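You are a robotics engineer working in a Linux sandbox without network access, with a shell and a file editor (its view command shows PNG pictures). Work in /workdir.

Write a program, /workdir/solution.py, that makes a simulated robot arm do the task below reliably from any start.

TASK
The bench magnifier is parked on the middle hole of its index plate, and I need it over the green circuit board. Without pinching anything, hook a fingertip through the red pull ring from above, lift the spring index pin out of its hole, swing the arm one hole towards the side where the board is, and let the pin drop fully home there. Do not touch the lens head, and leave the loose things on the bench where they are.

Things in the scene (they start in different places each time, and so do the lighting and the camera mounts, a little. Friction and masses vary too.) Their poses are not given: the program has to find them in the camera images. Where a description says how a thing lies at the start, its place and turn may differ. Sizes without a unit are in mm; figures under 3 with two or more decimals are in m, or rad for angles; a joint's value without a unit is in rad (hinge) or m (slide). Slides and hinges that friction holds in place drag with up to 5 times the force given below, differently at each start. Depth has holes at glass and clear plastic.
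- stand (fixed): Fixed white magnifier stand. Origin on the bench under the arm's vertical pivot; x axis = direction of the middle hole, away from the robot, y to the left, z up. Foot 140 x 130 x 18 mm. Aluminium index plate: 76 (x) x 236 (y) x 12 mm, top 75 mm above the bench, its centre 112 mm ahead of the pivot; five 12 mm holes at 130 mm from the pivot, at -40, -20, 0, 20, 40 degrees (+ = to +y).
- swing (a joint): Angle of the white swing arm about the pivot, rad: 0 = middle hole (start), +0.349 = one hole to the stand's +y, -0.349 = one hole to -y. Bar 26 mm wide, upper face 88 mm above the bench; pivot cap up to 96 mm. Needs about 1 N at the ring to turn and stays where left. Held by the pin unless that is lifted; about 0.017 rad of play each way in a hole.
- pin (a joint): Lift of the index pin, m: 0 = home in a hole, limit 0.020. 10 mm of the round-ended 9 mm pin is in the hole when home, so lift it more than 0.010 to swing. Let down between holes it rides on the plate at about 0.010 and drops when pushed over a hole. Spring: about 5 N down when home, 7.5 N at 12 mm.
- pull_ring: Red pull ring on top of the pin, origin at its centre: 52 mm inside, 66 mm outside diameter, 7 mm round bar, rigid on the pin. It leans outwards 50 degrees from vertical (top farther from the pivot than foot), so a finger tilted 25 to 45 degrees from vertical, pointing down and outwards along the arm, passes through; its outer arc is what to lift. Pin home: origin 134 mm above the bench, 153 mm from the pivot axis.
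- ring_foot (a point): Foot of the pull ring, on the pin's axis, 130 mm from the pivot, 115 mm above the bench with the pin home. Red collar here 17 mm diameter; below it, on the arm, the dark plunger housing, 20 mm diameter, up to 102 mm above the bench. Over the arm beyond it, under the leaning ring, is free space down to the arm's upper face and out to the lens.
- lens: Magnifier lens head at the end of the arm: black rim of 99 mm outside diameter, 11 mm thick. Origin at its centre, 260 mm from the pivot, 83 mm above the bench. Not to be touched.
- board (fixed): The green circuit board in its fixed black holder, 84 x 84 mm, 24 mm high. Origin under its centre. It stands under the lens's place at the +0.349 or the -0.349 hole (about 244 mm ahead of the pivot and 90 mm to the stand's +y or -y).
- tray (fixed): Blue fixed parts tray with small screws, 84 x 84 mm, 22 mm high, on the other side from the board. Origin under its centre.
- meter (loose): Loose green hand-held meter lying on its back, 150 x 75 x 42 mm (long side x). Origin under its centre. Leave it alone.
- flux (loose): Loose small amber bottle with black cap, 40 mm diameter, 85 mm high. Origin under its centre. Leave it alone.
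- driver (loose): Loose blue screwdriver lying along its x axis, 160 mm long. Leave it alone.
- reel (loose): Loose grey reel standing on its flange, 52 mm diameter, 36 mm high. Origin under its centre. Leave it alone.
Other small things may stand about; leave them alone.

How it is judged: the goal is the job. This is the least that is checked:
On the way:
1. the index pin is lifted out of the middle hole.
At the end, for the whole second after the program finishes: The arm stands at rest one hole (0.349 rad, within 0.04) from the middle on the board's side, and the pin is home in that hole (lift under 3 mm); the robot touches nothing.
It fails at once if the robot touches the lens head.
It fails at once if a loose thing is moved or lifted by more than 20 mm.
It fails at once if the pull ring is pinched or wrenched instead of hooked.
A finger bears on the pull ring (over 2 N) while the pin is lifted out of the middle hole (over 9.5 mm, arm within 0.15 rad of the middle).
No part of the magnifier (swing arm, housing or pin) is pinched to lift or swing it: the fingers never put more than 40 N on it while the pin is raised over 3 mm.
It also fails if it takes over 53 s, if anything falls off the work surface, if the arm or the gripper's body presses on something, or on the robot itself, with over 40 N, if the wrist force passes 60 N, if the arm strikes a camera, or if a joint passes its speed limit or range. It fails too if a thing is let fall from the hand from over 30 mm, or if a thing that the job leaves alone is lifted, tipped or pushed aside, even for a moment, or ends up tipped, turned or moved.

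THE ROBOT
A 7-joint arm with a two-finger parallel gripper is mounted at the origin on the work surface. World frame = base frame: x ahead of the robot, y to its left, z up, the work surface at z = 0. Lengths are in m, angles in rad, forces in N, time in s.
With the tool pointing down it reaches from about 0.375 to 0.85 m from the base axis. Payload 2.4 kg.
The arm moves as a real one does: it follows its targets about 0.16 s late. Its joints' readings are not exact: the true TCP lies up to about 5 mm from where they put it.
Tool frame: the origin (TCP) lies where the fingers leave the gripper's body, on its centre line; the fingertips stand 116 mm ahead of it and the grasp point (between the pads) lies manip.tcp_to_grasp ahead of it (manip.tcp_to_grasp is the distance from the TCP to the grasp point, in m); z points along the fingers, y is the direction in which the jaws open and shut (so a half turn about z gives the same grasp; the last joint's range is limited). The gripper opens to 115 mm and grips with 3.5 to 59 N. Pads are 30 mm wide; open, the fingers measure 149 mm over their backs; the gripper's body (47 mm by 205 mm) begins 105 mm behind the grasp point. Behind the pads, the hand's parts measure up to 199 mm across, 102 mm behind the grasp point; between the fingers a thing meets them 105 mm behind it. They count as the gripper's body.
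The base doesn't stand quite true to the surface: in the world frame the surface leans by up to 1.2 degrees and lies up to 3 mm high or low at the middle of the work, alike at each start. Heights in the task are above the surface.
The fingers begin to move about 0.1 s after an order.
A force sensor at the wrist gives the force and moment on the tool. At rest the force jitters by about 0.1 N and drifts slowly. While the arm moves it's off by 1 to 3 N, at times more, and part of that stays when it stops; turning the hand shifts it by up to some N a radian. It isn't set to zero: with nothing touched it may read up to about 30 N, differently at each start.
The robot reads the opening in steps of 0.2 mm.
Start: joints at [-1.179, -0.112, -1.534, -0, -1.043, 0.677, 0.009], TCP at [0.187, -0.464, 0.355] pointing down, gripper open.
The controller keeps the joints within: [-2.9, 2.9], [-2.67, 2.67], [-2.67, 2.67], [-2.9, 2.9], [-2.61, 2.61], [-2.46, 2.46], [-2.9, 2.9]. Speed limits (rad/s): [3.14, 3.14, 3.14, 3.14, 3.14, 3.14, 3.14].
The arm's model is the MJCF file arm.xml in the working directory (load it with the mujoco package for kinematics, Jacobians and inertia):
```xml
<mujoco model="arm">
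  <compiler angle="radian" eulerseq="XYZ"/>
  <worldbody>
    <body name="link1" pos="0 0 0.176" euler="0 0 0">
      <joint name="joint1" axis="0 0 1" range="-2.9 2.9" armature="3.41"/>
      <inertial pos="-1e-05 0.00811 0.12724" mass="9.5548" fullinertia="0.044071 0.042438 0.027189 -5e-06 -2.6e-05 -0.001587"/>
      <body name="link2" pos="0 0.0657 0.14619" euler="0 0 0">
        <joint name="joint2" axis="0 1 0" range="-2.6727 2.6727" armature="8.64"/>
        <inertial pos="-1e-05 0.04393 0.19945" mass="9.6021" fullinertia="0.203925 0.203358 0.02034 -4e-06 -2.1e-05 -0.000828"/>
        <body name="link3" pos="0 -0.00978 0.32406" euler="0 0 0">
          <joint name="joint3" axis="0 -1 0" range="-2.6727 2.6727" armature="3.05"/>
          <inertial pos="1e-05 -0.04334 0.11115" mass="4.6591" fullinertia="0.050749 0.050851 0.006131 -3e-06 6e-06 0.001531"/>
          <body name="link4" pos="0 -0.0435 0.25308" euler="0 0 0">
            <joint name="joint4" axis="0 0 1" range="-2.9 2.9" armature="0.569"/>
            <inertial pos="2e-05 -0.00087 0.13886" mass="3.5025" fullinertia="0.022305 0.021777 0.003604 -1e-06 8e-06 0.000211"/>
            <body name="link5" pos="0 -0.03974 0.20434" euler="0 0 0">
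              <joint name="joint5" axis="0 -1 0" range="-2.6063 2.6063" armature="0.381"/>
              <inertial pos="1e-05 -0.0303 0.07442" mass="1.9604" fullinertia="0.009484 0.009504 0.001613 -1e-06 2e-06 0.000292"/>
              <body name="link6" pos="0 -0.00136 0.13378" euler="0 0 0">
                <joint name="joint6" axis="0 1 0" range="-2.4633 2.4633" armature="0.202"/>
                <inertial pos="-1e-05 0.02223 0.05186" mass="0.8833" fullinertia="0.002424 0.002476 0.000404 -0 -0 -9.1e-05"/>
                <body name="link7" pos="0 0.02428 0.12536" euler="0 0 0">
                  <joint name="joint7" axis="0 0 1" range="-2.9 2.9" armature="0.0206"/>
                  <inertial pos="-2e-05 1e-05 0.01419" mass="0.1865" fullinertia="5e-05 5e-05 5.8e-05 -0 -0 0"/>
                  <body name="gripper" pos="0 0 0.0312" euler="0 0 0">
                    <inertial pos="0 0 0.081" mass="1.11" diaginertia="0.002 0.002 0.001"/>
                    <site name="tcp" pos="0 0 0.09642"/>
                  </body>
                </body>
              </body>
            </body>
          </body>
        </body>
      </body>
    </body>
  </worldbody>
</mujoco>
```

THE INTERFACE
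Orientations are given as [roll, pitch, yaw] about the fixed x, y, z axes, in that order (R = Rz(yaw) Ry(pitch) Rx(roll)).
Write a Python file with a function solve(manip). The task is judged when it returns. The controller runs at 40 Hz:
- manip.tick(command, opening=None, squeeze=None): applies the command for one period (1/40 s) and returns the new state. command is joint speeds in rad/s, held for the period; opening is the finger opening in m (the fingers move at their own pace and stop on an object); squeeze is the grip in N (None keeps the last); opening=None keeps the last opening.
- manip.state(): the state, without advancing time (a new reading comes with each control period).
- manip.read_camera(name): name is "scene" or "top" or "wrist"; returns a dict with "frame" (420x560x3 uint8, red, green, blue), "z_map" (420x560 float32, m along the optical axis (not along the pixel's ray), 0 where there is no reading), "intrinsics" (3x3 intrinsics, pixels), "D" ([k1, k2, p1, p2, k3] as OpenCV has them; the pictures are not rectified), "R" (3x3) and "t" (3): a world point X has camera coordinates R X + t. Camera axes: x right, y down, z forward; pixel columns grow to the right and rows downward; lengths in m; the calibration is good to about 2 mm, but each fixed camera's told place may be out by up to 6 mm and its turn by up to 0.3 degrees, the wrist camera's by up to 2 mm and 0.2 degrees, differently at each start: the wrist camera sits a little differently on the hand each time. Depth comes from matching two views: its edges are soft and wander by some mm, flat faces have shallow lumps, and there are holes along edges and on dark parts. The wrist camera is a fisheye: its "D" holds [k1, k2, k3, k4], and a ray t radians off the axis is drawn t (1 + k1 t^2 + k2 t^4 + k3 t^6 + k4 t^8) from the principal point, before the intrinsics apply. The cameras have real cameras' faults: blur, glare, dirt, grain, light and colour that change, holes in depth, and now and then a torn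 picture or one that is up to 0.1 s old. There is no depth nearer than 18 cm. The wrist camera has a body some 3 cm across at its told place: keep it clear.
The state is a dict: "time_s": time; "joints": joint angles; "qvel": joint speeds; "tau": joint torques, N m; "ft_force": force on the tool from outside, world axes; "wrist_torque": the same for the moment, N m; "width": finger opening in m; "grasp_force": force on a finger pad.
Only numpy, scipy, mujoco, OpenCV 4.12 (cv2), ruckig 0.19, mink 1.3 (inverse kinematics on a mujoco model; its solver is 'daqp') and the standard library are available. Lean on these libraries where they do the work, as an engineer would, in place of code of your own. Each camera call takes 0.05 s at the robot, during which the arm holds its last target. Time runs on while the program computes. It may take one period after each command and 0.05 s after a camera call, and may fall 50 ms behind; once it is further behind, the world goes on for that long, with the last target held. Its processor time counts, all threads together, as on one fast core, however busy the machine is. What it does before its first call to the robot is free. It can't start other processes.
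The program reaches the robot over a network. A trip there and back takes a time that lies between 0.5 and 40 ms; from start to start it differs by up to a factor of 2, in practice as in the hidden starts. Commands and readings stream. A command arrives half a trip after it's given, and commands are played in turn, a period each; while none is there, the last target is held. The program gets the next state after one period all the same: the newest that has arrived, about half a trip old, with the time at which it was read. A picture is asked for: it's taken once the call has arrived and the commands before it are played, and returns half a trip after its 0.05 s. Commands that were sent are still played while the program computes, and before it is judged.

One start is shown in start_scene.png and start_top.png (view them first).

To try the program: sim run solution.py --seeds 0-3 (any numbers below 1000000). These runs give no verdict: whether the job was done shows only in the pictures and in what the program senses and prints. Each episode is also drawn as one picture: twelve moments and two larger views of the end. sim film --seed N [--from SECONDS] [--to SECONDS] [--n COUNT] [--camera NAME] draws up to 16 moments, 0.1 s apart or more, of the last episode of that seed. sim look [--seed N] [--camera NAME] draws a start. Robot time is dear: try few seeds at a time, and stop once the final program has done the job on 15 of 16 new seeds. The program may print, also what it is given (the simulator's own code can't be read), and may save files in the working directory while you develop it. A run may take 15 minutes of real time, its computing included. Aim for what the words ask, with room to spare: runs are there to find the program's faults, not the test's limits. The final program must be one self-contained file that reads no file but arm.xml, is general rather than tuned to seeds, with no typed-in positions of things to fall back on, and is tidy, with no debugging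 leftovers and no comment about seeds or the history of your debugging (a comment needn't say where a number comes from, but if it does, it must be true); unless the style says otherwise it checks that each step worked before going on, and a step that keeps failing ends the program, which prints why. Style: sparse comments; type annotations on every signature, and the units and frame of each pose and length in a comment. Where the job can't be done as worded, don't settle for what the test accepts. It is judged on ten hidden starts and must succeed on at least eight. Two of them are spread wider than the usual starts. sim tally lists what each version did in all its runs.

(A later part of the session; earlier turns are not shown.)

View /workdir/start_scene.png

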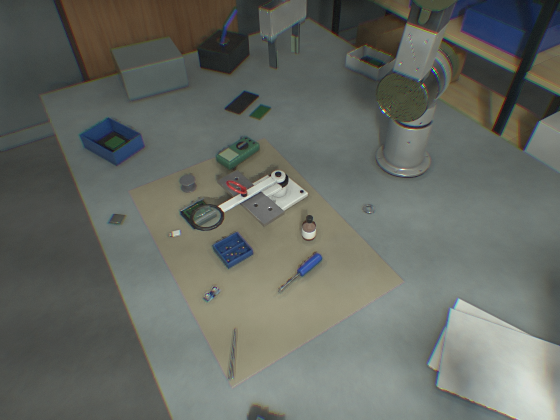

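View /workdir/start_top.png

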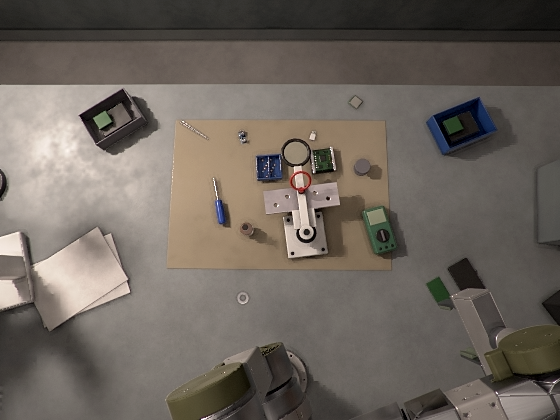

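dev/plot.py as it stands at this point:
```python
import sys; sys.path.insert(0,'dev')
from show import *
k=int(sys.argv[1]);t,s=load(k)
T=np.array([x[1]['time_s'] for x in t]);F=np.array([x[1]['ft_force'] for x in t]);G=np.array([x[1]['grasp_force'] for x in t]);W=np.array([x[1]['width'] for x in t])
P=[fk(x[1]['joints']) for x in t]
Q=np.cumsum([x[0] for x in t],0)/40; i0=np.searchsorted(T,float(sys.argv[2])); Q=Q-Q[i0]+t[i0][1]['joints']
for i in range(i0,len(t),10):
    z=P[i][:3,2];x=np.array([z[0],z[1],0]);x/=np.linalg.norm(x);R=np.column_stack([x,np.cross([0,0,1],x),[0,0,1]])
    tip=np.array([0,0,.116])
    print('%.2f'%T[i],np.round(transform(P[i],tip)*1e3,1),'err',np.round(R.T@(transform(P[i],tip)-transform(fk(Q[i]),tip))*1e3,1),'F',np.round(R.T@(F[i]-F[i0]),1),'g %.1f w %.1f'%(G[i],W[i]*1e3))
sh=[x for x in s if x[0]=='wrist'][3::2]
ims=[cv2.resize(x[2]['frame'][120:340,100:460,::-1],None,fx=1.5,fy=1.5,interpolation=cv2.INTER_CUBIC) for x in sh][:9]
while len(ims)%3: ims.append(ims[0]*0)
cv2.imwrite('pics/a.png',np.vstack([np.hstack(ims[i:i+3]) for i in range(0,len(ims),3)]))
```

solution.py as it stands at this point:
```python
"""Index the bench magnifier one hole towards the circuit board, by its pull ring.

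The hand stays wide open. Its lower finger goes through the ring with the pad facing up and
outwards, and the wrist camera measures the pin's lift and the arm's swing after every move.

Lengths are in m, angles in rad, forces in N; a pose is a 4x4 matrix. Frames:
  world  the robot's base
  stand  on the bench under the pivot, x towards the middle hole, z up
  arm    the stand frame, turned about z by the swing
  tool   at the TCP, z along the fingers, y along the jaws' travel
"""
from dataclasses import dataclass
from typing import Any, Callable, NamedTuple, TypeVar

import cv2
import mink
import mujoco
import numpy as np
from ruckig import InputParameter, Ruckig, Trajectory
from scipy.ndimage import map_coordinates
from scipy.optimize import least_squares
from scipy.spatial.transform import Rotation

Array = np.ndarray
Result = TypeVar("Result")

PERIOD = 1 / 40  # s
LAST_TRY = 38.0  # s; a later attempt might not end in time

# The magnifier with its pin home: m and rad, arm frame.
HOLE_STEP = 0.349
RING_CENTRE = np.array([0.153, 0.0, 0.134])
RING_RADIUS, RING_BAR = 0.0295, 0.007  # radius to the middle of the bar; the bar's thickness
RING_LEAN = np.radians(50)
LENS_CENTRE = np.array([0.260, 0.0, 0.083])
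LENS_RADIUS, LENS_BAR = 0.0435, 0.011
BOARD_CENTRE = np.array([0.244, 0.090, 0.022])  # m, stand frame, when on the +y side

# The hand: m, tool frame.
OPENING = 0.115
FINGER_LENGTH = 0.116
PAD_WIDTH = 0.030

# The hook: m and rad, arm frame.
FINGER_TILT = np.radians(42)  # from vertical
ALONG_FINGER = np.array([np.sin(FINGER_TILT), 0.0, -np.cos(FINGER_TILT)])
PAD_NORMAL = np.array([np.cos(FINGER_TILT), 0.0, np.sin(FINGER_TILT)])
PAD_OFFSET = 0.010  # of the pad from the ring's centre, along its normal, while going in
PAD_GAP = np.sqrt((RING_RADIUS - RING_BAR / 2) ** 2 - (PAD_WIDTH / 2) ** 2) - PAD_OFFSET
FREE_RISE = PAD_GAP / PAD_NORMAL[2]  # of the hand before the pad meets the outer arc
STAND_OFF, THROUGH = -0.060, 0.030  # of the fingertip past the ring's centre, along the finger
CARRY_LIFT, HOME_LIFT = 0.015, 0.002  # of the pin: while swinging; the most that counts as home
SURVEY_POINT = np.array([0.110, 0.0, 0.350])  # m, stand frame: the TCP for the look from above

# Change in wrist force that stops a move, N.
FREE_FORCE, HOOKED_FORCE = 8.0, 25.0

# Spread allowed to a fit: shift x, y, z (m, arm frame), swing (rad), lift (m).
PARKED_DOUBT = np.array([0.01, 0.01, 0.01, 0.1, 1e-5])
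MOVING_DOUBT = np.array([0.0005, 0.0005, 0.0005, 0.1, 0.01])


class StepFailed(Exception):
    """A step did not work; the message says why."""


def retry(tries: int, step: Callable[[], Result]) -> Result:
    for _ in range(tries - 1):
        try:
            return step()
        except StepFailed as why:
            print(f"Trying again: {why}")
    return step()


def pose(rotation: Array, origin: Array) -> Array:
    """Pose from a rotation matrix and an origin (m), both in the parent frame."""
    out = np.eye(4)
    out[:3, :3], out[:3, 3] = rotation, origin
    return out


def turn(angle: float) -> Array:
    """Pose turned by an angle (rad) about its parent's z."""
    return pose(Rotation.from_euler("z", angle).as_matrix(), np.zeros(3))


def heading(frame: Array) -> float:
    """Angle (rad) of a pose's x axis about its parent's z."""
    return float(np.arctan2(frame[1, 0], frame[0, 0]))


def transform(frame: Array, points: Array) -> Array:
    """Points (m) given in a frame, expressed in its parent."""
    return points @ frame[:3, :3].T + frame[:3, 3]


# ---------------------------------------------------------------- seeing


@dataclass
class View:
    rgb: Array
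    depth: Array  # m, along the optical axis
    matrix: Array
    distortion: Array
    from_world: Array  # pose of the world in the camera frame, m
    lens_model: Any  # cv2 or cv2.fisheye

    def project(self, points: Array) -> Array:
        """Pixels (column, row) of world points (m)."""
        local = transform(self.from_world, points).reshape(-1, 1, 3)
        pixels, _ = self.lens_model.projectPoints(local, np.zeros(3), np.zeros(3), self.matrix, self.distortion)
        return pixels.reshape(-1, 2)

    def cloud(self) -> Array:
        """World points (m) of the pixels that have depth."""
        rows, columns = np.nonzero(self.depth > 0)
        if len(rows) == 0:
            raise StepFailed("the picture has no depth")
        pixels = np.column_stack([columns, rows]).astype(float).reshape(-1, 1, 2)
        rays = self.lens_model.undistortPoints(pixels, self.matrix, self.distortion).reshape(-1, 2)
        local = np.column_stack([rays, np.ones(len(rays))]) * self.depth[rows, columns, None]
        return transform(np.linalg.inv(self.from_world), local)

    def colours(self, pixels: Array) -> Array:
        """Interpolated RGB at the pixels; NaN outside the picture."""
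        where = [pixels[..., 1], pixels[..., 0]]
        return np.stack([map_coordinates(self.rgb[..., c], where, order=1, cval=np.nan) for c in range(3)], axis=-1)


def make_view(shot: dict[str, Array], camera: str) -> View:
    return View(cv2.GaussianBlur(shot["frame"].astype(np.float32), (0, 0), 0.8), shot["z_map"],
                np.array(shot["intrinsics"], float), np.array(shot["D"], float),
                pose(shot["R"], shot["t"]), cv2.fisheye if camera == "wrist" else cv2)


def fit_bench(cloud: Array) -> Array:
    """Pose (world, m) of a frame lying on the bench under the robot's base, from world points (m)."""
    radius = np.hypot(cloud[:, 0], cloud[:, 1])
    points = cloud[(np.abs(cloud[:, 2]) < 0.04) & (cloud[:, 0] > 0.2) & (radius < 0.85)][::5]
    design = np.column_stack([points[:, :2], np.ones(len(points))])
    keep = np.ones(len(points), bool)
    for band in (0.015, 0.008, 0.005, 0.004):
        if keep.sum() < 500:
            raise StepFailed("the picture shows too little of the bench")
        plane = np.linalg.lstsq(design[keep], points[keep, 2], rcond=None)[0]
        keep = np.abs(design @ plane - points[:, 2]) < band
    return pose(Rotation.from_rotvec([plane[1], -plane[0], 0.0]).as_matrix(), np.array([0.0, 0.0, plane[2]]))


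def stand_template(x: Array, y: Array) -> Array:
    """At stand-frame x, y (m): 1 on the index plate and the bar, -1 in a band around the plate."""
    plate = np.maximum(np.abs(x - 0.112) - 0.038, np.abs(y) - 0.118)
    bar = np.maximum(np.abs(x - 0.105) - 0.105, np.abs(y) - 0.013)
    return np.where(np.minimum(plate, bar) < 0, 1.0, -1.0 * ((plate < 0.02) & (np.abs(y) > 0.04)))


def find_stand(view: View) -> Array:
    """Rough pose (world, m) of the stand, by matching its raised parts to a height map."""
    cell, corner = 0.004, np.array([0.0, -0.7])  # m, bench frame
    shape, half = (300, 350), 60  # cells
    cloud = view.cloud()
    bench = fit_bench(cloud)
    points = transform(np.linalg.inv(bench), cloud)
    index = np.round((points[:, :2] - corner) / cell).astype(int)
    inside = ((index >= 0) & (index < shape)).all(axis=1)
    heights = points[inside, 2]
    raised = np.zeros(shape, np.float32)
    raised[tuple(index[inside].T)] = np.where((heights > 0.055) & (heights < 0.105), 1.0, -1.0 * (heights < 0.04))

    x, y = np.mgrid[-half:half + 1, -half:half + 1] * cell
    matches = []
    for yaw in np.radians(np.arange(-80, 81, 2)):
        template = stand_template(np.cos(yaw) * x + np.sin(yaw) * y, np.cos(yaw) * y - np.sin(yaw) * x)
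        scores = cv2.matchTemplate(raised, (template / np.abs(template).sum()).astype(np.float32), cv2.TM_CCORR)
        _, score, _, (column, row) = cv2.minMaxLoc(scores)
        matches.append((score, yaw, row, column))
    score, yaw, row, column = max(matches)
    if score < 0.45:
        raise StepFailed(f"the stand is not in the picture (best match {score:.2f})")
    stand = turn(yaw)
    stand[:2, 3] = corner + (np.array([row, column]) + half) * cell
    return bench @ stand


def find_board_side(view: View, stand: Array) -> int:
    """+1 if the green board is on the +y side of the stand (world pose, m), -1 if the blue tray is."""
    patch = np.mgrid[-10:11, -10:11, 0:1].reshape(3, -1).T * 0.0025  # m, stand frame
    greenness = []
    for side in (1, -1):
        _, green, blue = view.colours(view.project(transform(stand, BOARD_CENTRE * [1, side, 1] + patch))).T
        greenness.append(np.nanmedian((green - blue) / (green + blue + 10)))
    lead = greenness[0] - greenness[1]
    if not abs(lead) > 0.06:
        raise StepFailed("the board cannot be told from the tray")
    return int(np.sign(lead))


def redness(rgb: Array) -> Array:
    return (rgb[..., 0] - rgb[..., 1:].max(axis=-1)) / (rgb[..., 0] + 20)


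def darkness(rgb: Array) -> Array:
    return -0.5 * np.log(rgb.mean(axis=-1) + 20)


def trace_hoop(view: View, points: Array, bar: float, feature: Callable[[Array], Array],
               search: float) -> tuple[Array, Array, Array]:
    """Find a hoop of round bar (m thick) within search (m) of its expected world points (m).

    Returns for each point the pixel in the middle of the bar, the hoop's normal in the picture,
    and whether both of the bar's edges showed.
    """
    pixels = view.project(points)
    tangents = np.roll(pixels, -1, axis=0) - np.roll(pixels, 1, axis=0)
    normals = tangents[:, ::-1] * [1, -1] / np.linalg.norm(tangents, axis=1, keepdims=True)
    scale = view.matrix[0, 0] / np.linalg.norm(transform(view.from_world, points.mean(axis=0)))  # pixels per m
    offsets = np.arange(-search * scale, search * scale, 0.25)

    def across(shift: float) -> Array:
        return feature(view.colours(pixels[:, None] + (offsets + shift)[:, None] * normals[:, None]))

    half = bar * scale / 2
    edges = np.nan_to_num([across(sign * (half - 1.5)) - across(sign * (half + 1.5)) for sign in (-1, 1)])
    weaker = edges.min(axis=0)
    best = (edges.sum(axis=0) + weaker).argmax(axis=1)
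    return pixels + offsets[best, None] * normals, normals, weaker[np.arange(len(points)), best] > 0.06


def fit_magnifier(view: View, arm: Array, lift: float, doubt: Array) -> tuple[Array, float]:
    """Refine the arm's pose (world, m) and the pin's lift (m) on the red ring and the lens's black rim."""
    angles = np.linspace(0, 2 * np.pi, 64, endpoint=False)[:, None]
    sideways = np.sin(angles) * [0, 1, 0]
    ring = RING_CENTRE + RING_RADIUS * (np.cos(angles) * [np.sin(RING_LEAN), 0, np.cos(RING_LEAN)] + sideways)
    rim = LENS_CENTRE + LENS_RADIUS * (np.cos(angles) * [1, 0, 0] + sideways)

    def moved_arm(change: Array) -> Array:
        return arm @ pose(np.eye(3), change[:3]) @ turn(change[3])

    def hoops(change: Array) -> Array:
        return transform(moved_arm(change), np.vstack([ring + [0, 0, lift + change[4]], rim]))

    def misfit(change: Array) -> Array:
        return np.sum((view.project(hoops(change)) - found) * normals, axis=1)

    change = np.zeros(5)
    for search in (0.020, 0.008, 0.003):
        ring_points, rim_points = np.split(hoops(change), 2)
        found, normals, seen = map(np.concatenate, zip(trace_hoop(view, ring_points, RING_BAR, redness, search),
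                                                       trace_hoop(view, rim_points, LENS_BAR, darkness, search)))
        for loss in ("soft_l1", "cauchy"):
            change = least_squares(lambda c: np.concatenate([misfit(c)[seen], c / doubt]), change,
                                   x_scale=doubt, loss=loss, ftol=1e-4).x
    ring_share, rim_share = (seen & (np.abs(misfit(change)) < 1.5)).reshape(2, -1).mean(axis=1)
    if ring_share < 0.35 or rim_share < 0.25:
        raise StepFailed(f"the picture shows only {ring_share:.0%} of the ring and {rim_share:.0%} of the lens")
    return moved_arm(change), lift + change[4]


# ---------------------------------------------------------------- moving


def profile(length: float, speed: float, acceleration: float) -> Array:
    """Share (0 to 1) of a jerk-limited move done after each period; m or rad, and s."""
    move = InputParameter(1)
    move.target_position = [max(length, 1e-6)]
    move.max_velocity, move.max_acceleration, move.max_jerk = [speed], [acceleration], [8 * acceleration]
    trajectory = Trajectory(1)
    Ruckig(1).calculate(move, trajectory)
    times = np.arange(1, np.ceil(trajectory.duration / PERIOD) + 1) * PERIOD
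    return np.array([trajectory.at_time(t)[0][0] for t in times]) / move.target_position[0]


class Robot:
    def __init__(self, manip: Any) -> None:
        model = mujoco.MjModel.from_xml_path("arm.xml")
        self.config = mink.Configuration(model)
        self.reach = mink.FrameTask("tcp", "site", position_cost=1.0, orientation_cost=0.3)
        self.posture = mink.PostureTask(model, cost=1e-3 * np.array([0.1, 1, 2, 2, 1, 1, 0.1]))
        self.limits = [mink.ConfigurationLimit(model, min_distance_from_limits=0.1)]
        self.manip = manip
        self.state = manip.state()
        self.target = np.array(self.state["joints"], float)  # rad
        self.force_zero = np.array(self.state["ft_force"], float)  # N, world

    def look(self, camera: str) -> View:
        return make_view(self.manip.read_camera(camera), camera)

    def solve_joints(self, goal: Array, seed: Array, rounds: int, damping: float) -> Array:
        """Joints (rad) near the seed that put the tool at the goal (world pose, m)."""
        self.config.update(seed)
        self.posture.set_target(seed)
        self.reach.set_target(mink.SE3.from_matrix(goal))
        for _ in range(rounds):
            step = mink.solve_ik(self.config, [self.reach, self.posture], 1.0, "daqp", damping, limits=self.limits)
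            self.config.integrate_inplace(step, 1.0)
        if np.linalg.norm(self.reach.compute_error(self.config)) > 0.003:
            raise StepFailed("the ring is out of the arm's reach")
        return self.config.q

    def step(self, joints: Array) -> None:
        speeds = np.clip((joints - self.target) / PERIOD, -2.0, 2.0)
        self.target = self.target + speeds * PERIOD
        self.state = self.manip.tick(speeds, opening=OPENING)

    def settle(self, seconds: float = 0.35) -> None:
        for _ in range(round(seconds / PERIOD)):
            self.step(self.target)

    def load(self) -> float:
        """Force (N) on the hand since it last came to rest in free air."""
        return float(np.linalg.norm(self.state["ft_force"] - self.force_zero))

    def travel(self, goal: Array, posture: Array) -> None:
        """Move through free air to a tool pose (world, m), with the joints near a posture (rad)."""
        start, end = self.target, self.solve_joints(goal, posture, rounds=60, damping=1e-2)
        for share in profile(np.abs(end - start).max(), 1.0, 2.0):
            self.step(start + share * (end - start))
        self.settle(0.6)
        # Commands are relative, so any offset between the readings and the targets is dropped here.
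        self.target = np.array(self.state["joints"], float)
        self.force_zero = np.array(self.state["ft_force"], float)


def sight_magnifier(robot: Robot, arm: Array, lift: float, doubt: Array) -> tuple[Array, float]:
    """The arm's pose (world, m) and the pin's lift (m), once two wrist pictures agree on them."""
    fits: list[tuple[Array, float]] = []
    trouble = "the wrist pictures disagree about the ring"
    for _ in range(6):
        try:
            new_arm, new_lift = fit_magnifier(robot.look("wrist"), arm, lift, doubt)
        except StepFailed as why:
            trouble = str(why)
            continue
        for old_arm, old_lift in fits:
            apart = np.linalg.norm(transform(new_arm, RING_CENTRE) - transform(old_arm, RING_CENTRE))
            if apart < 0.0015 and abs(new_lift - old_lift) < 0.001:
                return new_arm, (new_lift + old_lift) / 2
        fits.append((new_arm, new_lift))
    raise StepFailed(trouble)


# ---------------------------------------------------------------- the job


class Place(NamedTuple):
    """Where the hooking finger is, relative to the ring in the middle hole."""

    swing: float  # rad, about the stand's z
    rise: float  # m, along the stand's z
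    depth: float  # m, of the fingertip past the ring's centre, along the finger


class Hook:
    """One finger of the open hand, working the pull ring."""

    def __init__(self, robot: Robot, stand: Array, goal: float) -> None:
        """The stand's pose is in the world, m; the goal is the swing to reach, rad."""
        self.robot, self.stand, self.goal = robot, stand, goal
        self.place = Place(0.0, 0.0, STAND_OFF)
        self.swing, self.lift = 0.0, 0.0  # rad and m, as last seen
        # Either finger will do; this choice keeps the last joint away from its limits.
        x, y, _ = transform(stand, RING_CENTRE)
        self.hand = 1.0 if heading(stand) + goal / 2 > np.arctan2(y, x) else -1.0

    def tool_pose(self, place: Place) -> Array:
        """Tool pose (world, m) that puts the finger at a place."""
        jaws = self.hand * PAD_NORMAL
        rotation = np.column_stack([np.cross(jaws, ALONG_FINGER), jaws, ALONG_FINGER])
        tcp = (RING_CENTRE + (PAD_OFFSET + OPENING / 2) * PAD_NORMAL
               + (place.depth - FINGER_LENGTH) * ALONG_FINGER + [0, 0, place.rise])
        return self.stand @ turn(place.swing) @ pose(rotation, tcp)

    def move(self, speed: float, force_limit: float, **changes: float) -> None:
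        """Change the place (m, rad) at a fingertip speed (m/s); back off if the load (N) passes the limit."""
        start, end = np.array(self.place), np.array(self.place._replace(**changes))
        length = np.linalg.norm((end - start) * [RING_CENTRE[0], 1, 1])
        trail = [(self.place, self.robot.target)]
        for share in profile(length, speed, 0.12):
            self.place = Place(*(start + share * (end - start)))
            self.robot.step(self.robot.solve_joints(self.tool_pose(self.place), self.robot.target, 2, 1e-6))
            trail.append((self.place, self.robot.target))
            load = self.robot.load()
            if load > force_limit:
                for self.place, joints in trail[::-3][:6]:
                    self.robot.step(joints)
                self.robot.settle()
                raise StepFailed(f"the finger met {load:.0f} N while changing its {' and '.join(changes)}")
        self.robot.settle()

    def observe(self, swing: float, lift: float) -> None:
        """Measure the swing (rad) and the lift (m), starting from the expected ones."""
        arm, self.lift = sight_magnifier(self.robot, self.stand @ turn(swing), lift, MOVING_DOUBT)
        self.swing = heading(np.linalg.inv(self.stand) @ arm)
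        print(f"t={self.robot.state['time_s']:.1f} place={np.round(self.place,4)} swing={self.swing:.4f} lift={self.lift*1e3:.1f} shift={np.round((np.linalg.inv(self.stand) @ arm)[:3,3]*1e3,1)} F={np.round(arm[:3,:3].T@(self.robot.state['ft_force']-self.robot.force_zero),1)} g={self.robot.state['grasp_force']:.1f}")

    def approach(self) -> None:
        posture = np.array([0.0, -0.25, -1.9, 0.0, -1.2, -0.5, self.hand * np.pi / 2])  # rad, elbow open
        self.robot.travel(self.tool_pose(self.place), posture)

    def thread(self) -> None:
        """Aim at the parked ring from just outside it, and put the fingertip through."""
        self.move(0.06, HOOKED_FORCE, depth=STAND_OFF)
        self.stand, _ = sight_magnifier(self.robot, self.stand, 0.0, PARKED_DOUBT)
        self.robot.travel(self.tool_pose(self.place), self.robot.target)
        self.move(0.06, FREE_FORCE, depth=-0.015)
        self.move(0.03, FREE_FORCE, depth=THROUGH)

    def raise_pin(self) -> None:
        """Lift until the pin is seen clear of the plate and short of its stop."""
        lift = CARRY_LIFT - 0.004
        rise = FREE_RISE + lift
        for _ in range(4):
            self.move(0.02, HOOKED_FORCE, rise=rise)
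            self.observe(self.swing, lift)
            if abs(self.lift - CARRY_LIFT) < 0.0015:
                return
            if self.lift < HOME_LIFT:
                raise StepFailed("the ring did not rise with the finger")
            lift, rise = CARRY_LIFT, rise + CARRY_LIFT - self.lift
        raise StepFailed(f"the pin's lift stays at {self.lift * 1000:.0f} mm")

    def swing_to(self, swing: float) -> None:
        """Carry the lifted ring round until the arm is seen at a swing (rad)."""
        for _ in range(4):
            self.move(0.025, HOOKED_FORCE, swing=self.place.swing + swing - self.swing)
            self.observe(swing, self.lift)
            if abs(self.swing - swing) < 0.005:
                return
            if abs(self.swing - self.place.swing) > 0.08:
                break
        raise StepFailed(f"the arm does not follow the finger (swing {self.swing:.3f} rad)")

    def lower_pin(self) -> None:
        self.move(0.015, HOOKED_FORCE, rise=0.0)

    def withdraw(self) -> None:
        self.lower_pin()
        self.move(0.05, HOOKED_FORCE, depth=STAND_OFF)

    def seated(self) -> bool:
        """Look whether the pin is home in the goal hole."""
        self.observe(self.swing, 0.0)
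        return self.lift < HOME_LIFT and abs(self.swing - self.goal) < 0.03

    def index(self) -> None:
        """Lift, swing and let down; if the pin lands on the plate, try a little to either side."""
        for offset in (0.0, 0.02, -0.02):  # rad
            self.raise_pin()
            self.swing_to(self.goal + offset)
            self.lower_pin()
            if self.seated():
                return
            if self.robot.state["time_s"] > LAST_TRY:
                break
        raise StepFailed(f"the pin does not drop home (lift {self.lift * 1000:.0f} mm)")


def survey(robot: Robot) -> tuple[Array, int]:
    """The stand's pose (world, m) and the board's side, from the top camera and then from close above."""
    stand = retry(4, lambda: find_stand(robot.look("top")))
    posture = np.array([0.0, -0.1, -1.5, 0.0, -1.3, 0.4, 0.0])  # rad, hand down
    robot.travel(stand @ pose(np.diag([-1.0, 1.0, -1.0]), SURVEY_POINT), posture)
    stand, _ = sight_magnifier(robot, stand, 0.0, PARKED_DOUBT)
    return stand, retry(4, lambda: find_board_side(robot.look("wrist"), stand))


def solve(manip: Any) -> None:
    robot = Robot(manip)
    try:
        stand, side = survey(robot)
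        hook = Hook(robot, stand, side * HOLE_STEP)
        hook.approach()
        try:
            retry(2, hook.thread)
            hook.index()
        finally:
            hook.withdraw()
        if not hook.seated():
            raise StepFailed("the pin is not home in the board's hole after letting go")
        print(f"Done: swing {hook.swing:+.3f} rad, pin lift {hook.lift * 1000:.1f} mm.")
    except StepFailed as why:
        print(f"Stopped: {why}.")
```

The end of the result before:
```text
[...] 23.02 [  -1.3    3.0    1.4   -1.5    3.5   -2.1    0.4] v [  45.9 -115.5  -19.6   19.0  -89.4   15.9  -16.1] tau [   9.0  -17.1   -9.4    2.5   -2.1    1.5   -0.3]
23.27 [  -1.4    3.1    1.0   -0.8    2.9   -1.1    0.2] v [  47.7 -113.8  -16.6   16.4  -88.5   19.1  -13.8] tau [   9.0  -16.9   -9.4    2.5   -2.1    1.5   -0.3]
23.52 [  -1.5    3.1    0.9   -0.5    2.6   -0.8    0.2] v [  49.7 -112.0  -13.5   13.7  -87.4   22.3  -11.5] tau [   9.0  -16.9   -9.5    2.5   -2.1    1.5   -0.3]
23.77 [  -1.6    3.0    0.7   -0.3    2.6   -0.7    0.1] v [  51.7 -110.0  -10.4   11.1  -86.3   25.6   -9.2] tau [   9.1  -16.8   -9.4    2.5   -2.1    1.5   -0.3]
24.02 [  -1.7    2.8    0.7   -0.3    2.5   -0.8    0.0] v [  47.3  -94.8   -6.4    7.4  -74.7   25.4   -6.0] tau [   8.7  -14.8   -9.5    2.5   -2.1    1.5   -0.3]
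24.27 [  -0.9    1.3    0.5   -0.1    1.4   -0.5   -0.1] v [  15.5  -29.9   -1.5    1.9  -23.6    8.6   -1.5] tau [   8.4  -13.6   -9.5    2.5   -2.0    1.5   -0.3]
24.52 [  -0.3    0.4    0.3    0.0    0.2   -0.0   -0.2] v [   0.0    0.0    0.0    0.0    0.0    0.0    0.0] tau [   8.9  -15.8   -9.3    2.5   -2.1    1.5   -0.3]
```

```bash
cd /workdir; python - <<'E'
s=open('solution.py').read()
a=s.index("    def move(self, speed"); b=s.index("    def observe(")
s=s[:a]+'''    def step(self, place: Place) -> None:
        """Head for a place for one period.

        Under load, joint friction leaves the arm several mm off its target. So while the pad bears on
        the ring a trim holds its height and swing, and gives way radially so that the pad cannot jam.
        """
        robot = self.robot
        self.place = place
        self.recent.append(place)
        to_arm = (self.stand @ turn(place.swing))[:3, :3].T
        if robot.state["grasp_force"] > TOUCH_FORCE:
            pad = np.array([0.0, -self.hand * OPENING / 2, FINGER_LENGTH - 0.015])  # m, tool frame
            error = to_arm @ (transform(self.tool_pose(self.recent[0]), pad) - transform(robot.tool_pose(), pad))
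            drag = ALONG_FINGER @ to_arm @ robot.force()
            rate = np.array([YIELD_GAIN * drag, *(TRIM_GAIN * error[1:])])
        else:
            rate = -TRIM_DECAY * self.trim
        self.trim = np.clip(self.trim + rate * PERIOD, -TRIM_LIMIT, TRIM_LIMIT)
        goal = self.tool_pose(place)
        goal[:3, 3] += self.trim @ to_arm
        robot.step(robot.solve_joints(goal, robot.target, rounds=2, damping=1e-6))

    def move(self, speed: float, force_limit: float, **changes: float) -> None:
        """Change the place (m, rad) at a fingertip speed (m/s); back off if the force (N) passes the limit."""
        start, end = np.array(self.place), np.array(self.place._replace(**changes))
        length = np.linalg.norm((end - start) * [RING_CENTRE[0], 1, 1])
        shares = np.concatenate([[0.0], profile(length, speed, 0.12), np.ones(SETTLE_PERIODS)])
        places = [Place(*(start + share * (end - start))) for share in shares]
        for done, place in enumerate(places):
            self.step(place)
            force = np.linalg.norm(self.robot.force())
            if force > force_limit:
                way_back = places[done::-3][:6]
                for earlier in way_back + way_back[-1:] * SETTLE_PERIODS:
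                    self.step(earlier)
                raise StepFailed(f"the finger met {force:.0f} N while changing its {' and '.join(changes)}")

'''+s[b:]
s=s.replace('''        self.swing, self.lift = 0.0, 0.0  # rad and m, as last seen
''','''        self.recent = deque([self.place], maxlen=LAG_PERIODS + 1)
        self.trim = np.zeros(3)  # m, arm frame
        self.swing, self.lift = 0.0, 0.0  # rad and m, as last seen
''')
s=s.replace("from dataclasses","from collections import deque\nfrom dataclasses")
s=s.replace('''PERIOD = 1 / 40  # s
''','''PERIOD = 1 / 40  # s
LAG_PERIODS = 7  # from a command to the reading that shows it
SETTLE_PERIODS = 22
''')
s=s.replace('''# Spread allowed''','''# The trim on the finger's place while it bears on the ring.
TOUCH_FORCE = 0.5  # N, on the pad
TRIM_GAIN, TRIM_DECAY = 2.5, 4.0  # 1/s
YIELD_GAIN = 0.0006  # m/s per N along the finger
TRIM_LIMIT = np.array([0.008, 0.012, 0.012])  # m, arm frame

# Spread allowed''')
a=s.index("    def settle(self"); b=s.index("    def travel(")
s=s[:a]+'''    def tool_pose(self) -> Array:
        """Tool pose (world, m) by the joints' readings."""
        self.config.update(np.array(self.state["joints"], float))
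        return self.config.get_transform_frame_to_world("tcp", "site").as_matrix()

    def force(self) -> Array:
        """Force (N, world) on the hand, counted from when it last came to rest in free air."""
        return self.state["ft_force"] - self.force_zero

'''+s[b:]
s=s.replace('''        for share in profile(np.abs(end - start).max(), 1.0, 2.0):
            self.step(start + share * (end - start))
        self.settle(0.6)
''','''        for share in np.concatenate([profile(np.abs(end - start).max(), 1.0, 2.0), np.ones(SETTLE_PERIODS)]):
            self.step(start + share * (end - start))
''')
s=s.replace('''        self.move(0.06, HOOKED_FORCE, depth=STAND_OFF)
        self.stand''','''        if self.place.depth > STAND_OFF:
            self.withdraw()
        self.stand''')
s=s.replace("""        self.move(0.06, FREE_FORCE, depth=-0.015)
        self.move(0.03, FREE_FORCE, depth=THROUGH)
""","""        self.move(0.035, FREE_FORCE, depth=THROUGH)
""")
s=s.replace("""g={self.robot.state['grasp_force']:.1f}")""","""g={self.robot.state['grasp_force']:.1f} trim={np.round(self.trim*1e3,1)}")""")
s=s.replace("""        self.lower_pin()
        self.move(0.05,""","""        if self.place.rise > 0:
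            self.lower_pin()
        self.move(0.05,""")
open('solution.py','w').write(s)
E
cat solution.py dev/log.py > dev/t.py; sim run dev/t.py --seeds 4-5; python dev/plot.py 4 8 | cut -c1-100
```

```text
seed 4: ran (24.73 s, 0.23 s of it while the program computed)
  peaks (forces smoothed over 0.04 s; joint_speed as a share of its limit): {'wrist_N': 16.06, 'joint_speed': 0.32}
  printed:
    t=12.3 place=[0.     0.0278 0.03  ] swing=0.0024 lift=9.3 shift=[-0.3 -0.5  0.9] F=[-5.4 -0.7 -7.8] g=4.4 trim=[1.7 0.5 2.2]
    t=13.6 place=[0.     0.0335 0.03  ] swing=0.0033 lift=14.2 shift=[-0.5 -0.4  0.9] F=[-6.7 -0.4 -8.5] g=5.0 trim=[3.  0.7 3.6]
    t=16.9 place=[-0.3523  0.0335  0.03  ] swing=-0.3475 lift=13.9 shift=[-0.6 -1.2  0.3] F=[-11.6  -0.4  -8. ] g=6.5 trim=[ 0.4 -0.8 -2. ]
    t=20.1 place=[-0.3523  0.      0.03  ] swing=-0.3327 lift=-1.1 shift=[-0.3 -1.3  0.2] F=[-0.1  0.  -0.2] g=0.0 trim=[-0.  -0.  -0.1]
    t=23.2 place=[-0.3523  0.     -0.06  ] swing=-0.3352 lift=-1.0 shift=[-0.3 -0.7 -0.1] F=[ 0.2 -0.1  0. ] g=0.0 trim=[-0. -0. -0.]
    Done: swing -0.335 rad, pin lift -1.0 mm.
    saved data/run005_52778.pkl
seed 5: ran (24.21 s, 0.25 s of it while the program computed)
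  peaks (forces smoothed over 0.04 s; joint_speed as a share of its limit): {'wrist_N': 14.34, 'joint_speed': 0.32}
  printed:
    t=12.1 place=[0.     0.0278 0.03  ] swing=0.0030 lift=11.2 shift=[-0.5  0.1  1.1] F=[-6.2 -1.3 -7.3] g=4.6 trim=[1.3 1.6 1.7]
    t=13.3 place=[0.     0.0316 0.03  ] swing=0.0054 lift=14.2 shift=[-0.5  0.1  1. ] F=[-6.9 -1.2 -8. ] g=4.9 trim=[2.2 1.9 2.7]
    t=16.5 place=[0.3436 0.0316 0.03  ] swing=0.3489 lift=13.6 shift=[-0.3  0.2  0.7] F=[-6.5 -1.9 -8. ] g=5.0 trim=[5.6 3.4 4.1]
    t=19.6 place=[0.3436 0.     0.03  ] swing=0.3525 lift=-0.7 shift=[0.2 0.  0.4] F=[ 0.5 -0.8  0.3] g=0.0 trim=[ 0.   0.  -0.5]
    t=22.7 place=[ 0.3436  0.     -0.06  ] swing=0.3538 lift=-0.1 shift=[0.  0.1 0.4] F=[ 0.3 -0.4  0.1] g=0.0 trim=[ 0.  0. -0.]
    Done: swing +0.354 rad, pin lift -0.1 mm.
    saved data/run004_12120.pkl
seed 4 drawn, picture: /workdir/pics/film_7_4.png
seed 5 drawn, picture: /workdir/pics/film_7_5.png
2 run
8.00 [643.3 109.3 194.1] err [0. 0. 0.] F [0. 0. 0.] g 0.0 w 114.9
8.25 [649.3 108.7 187.8] err [-0.1 -0.  -0.1] F [-0.4  0.5  0.6] g 0.0 w 114.9
8.50 [655.2 107.9 181.4] err [-0.1 -0.1 -0.2] F [-0.7 -0.1  0.6] g 0.0 w 114.9
8.75 [661.1 107.2 174.9] err [-0.2 -0.1 -0.3] F [ 0.5 -0.4  0.7] g 0.0 w 114.9
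9.00 [667.1 106.5 168.6] err [ 0.1 -0.2 -0.8] F [-0.7 -0.8  0.7] g 0.0 w 114.9
9.25 [671.3 105.9 163.5] err [ 2.6 -0.3 -4.1] F [-0.4 -0.4  0.7] g 0.0 w 114.9
9.50 [672.2 106.  163.3] err [ 3.6 -0.1 -4.3] F [-0.5 -0.7  0.7] g 0.0 w 114.9
9.75 [672.3 106.  163.4] err [ 3.6 -0.1 -4.2] F [-0.6 -0.6  0.7] g 0.0 w 114.9
10.00 [672.2 106.  163.3] err [ 3.6 -0.1 -4.9] F [-0.6 -0.3  0.8] g 0.0 w 114.9
10.25 [673.3 106.1 164.9] err [ 4.8  0.1 -7.8] F [-0.5 -0.9  0.2] g 0.0 w 114.9
10.50 [673.  106.6 168.9] err [ 4.6  0.7 -8.7] F [-0.7  0.5  0.7] g 0.0 w 114.9
10.75 [672.3 106.1 174.9] err [ 4.1  0.1 -7.6] F [-0.2 -0.1  0.5] g 0.0 w 114.9
11.00 [670.8 105.2 178.6] err [ 2.9 -1.  -9.1] F [-0.8 -0.6 -2. ] g 1.0 w 114.9
11.25 [670.  104.7 183. ] err [  1.9  -2.  -10.8] F [-2.2 -0.7 -5.4] g 2.7 w 114.9
11.50 [670.2 104.9 188.9] err [ 1.8 -2.3 -8.2] F [-5.3 -1.5 -6.9] g 4.0 w 115.2
11.75 [670.2 105.2 190.4] err [ 1.6 -2.3 -6.9] F [-6.2 -2.  -7.3] g 4.4 w 115.2
12.00 [670.3 105.1 190.6] err [ 1.5 -2.5 -6.4] F [-6.2 -1.8 -7.2] g 4.5 w 115.2
12.39 [670.3 105.1 190.8] err [ 1.3 -2.7 -6.3] F [-6.3 -1.7 -7.2] g 4.6 w 115.2
12.64 [670.3 105.1 191.4] err [ 1.2 -3.  -8.7] F [-6.4 -2.2 -7.5] g 4.7 w 115.2
12.89 [670.3 105.6 192.8] err [ 1.  -2.6 -8.2] F [-6.6 -2.  -7.6] g 4.8 w 115.2
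13.14 [670.4 105.6 193.4] err [ 0.8 -2.5 -8.1] F [-6.7 -1.7 -7.8] g 4.9 w 115.2
13.53 [670.4 105.5 193.7] err [ 0.7 -2.5 -8.1] F [-7.1 -1.5 -8. ] g 5.0 w 115.2
13.78 [670.4 105.7 193.7] err [ 0.5 -6.3 -8.2] F [-6.5 -1.7 -7.3] g 4.7 w 115.2
14.03 [671.  111.5 194. ] err [  0.3 -10.7  -8. ] F [-6.4 -1.4 -8.3] g 4.8 w 115.2
14.28 [671.8 121.  193.8] err [  0.2 -11.3  -8.2] F [-5.7 -2.2 -8.2] g 4.8 w 115.2
14.53 [672.  130.5 193.7] err [ -0.1 -11.6  -8.4] F [-6.7 -2.  -7. ] g 4.7 w 115.2
14.78 [671.9 139.9 193.6] err [ -0.3 -11.9  -8.6] F [-5.6 -3.2 -7.6] g 4.7 w 115.2
15.03 [671.4 149.2 193.6] err [ -0.5 -12.2  -8.7] F [-5.6 -1.3 -7.3] g 4.6 w 115.2
15.28 [670.6 158.3 193.5] err [ -0.8 -12.5  -9. ] F [-6.2 -2.9 -7.8] g 4.6 w 115.2
15.53 [669.4 167.5 193.6] err [ -1.1 -12.7  -9.1] F [-6.1 -1.7 -7.9] g 4.5 w 115.2
15.78 [667.8 176.5 193.5] err [ -1.5 -11.8  -9.3] F [-5.3 -3.  -7.7] g 4.5 w 115.2
16.03 [666.8 181.6 193.4] err [-2.  -7.5 -9.6] F [-5.9 -2.4 -7.4] g 4.6 w 115.2
16.28 [666.8 182.1 193.6] err [-2.3 -6.7 -9.6] F [-6.2 -2.7 -7.7] g 4.8 w 115.2
16.68 [666.9 182.  193.8] err [-2.5 -6.5 -9.4] F [-7.2 -2.1 -8.1] g 5.1 w 115.2
16.93 [666.9 182.  193.8] err [-2.7 -6.3 -7.5] F [-7.2 -1.9 -7.7] g 5.2 w 115.2
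17.18 [667.1 182.  193.9] err [-2.7 -6.2 -2.8] F [-9.3 -1.7 -7.9] g 5.8 w 115.2
17.43 [667.4 182.2 190.3] err [-2.3 -5.8 -0. ] F [-11.6  -2.3  -6.5] g 6.2 w 115.2
17.68 [667.5 182.4 184.6] err [-1.8 -5.2 -0.3] F [-12.2  -3.1  -6.4] g 6.0 w 115.2
17.93 [667.7 182.4 180.2] err [-1.3 -4.8 -0.2] F [-11.6  -3.   -4.9] g 5.8 w 115.2
18.18 [668.9 182.5 178.5] err [ 1.  -4.5  2.9] F [-14.3  -2.3   1.7] g 5.5 w 115.2
18.43 [670.9 183.  176.4] err [ 4.2 -4.1  6.6] F [-8.7 -2.7  0.1] g 3.5 w 115.2
18.68 [673.4 183.7 174. ] err [ 7.3 -3.6 10.6] F [-5.7 -2.2  0.8] g 2.1 w 114.9
18.93 [675.2 185.2 167.1] err [ 9.8 -2.1  7.3] F [0.3 0.3 0.6] g 0.0 w 114.9
19.18 [672.7 183.7 160.7] err [ 7.7 -2.9 -4. ] F [ 0.3 -0.7  1.2] g 0.0 w 114.9
19.43 [669.3 181.8 159.8] err [ 4.2 -3.9 -6.7] F [ 0.1 -1.2  1.2] g 0.0 w 114.9
19.82 [668.3 181.8 162.1] err [ 3.3 -3.6 -5.1] F [ 0.5 -1.   0.8] g 0.0 w 114.9
20.07 [668.  181.8 163.2] err [ 5.4 -3.6 -6.6] F [-0.6 -1.1  0.3] g 0.0 w 114.9
20.32 [665.9 180.7 171. ] err [10.5 -4.1 -6.5] F [-0.1 -1.   0.1] g 0.0 w 114.9
20.57 [657.7 177.3 178.5] err [10.3 -5.6 -8. ] F [ 0.  -1.1  1.3] g 0.0 w 114.9
20.82 [648.5 176.6 186.7] err [ 9.9 -4.3 -8.9] F [-1.  -1.8 -0.9] g 0.0 w 114.9
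21.07 [639.8 175.5 195.4] err [ 9.8 -3.4 -9.1] F [ 0.1 -0.8  1.6] g 0.0 w 114.9
21.32 [631.4 173.7 204.5] err [ 9.8 -3.3 -9.1] F [ 1.9 -0.5  1.1] g 0.0 w 114.9
21.57 [623.  171.9 213.6] err [ 9.9 -3.3 -9. ] F [-0.7 -0.2  1.4] g 0.0 w 114.9
21.82 [614.9 170.1 222.7] err [ 8.7 -3.2 -7.3] F [ 0.8 -0.9  0.9] g 0.0 w 114.9
22.07 [609.7 168.9 228.4] err [ 5.6 -3.2 -3.9] F [-0.2 -1.2  0.4] g 0.0 w 114.9
22.32 [608.6 168.6 229. ] err [ 4.4 -3.2 -3.3] F [-0.2 -0.7  0.5] g 0.0 w 114.9
22.57 [608.5 168.6 228.9] err [ 4.4 -3.3 -3.4] F [-0.1 -0.9  0.4] g 0.0 w 114.9
```

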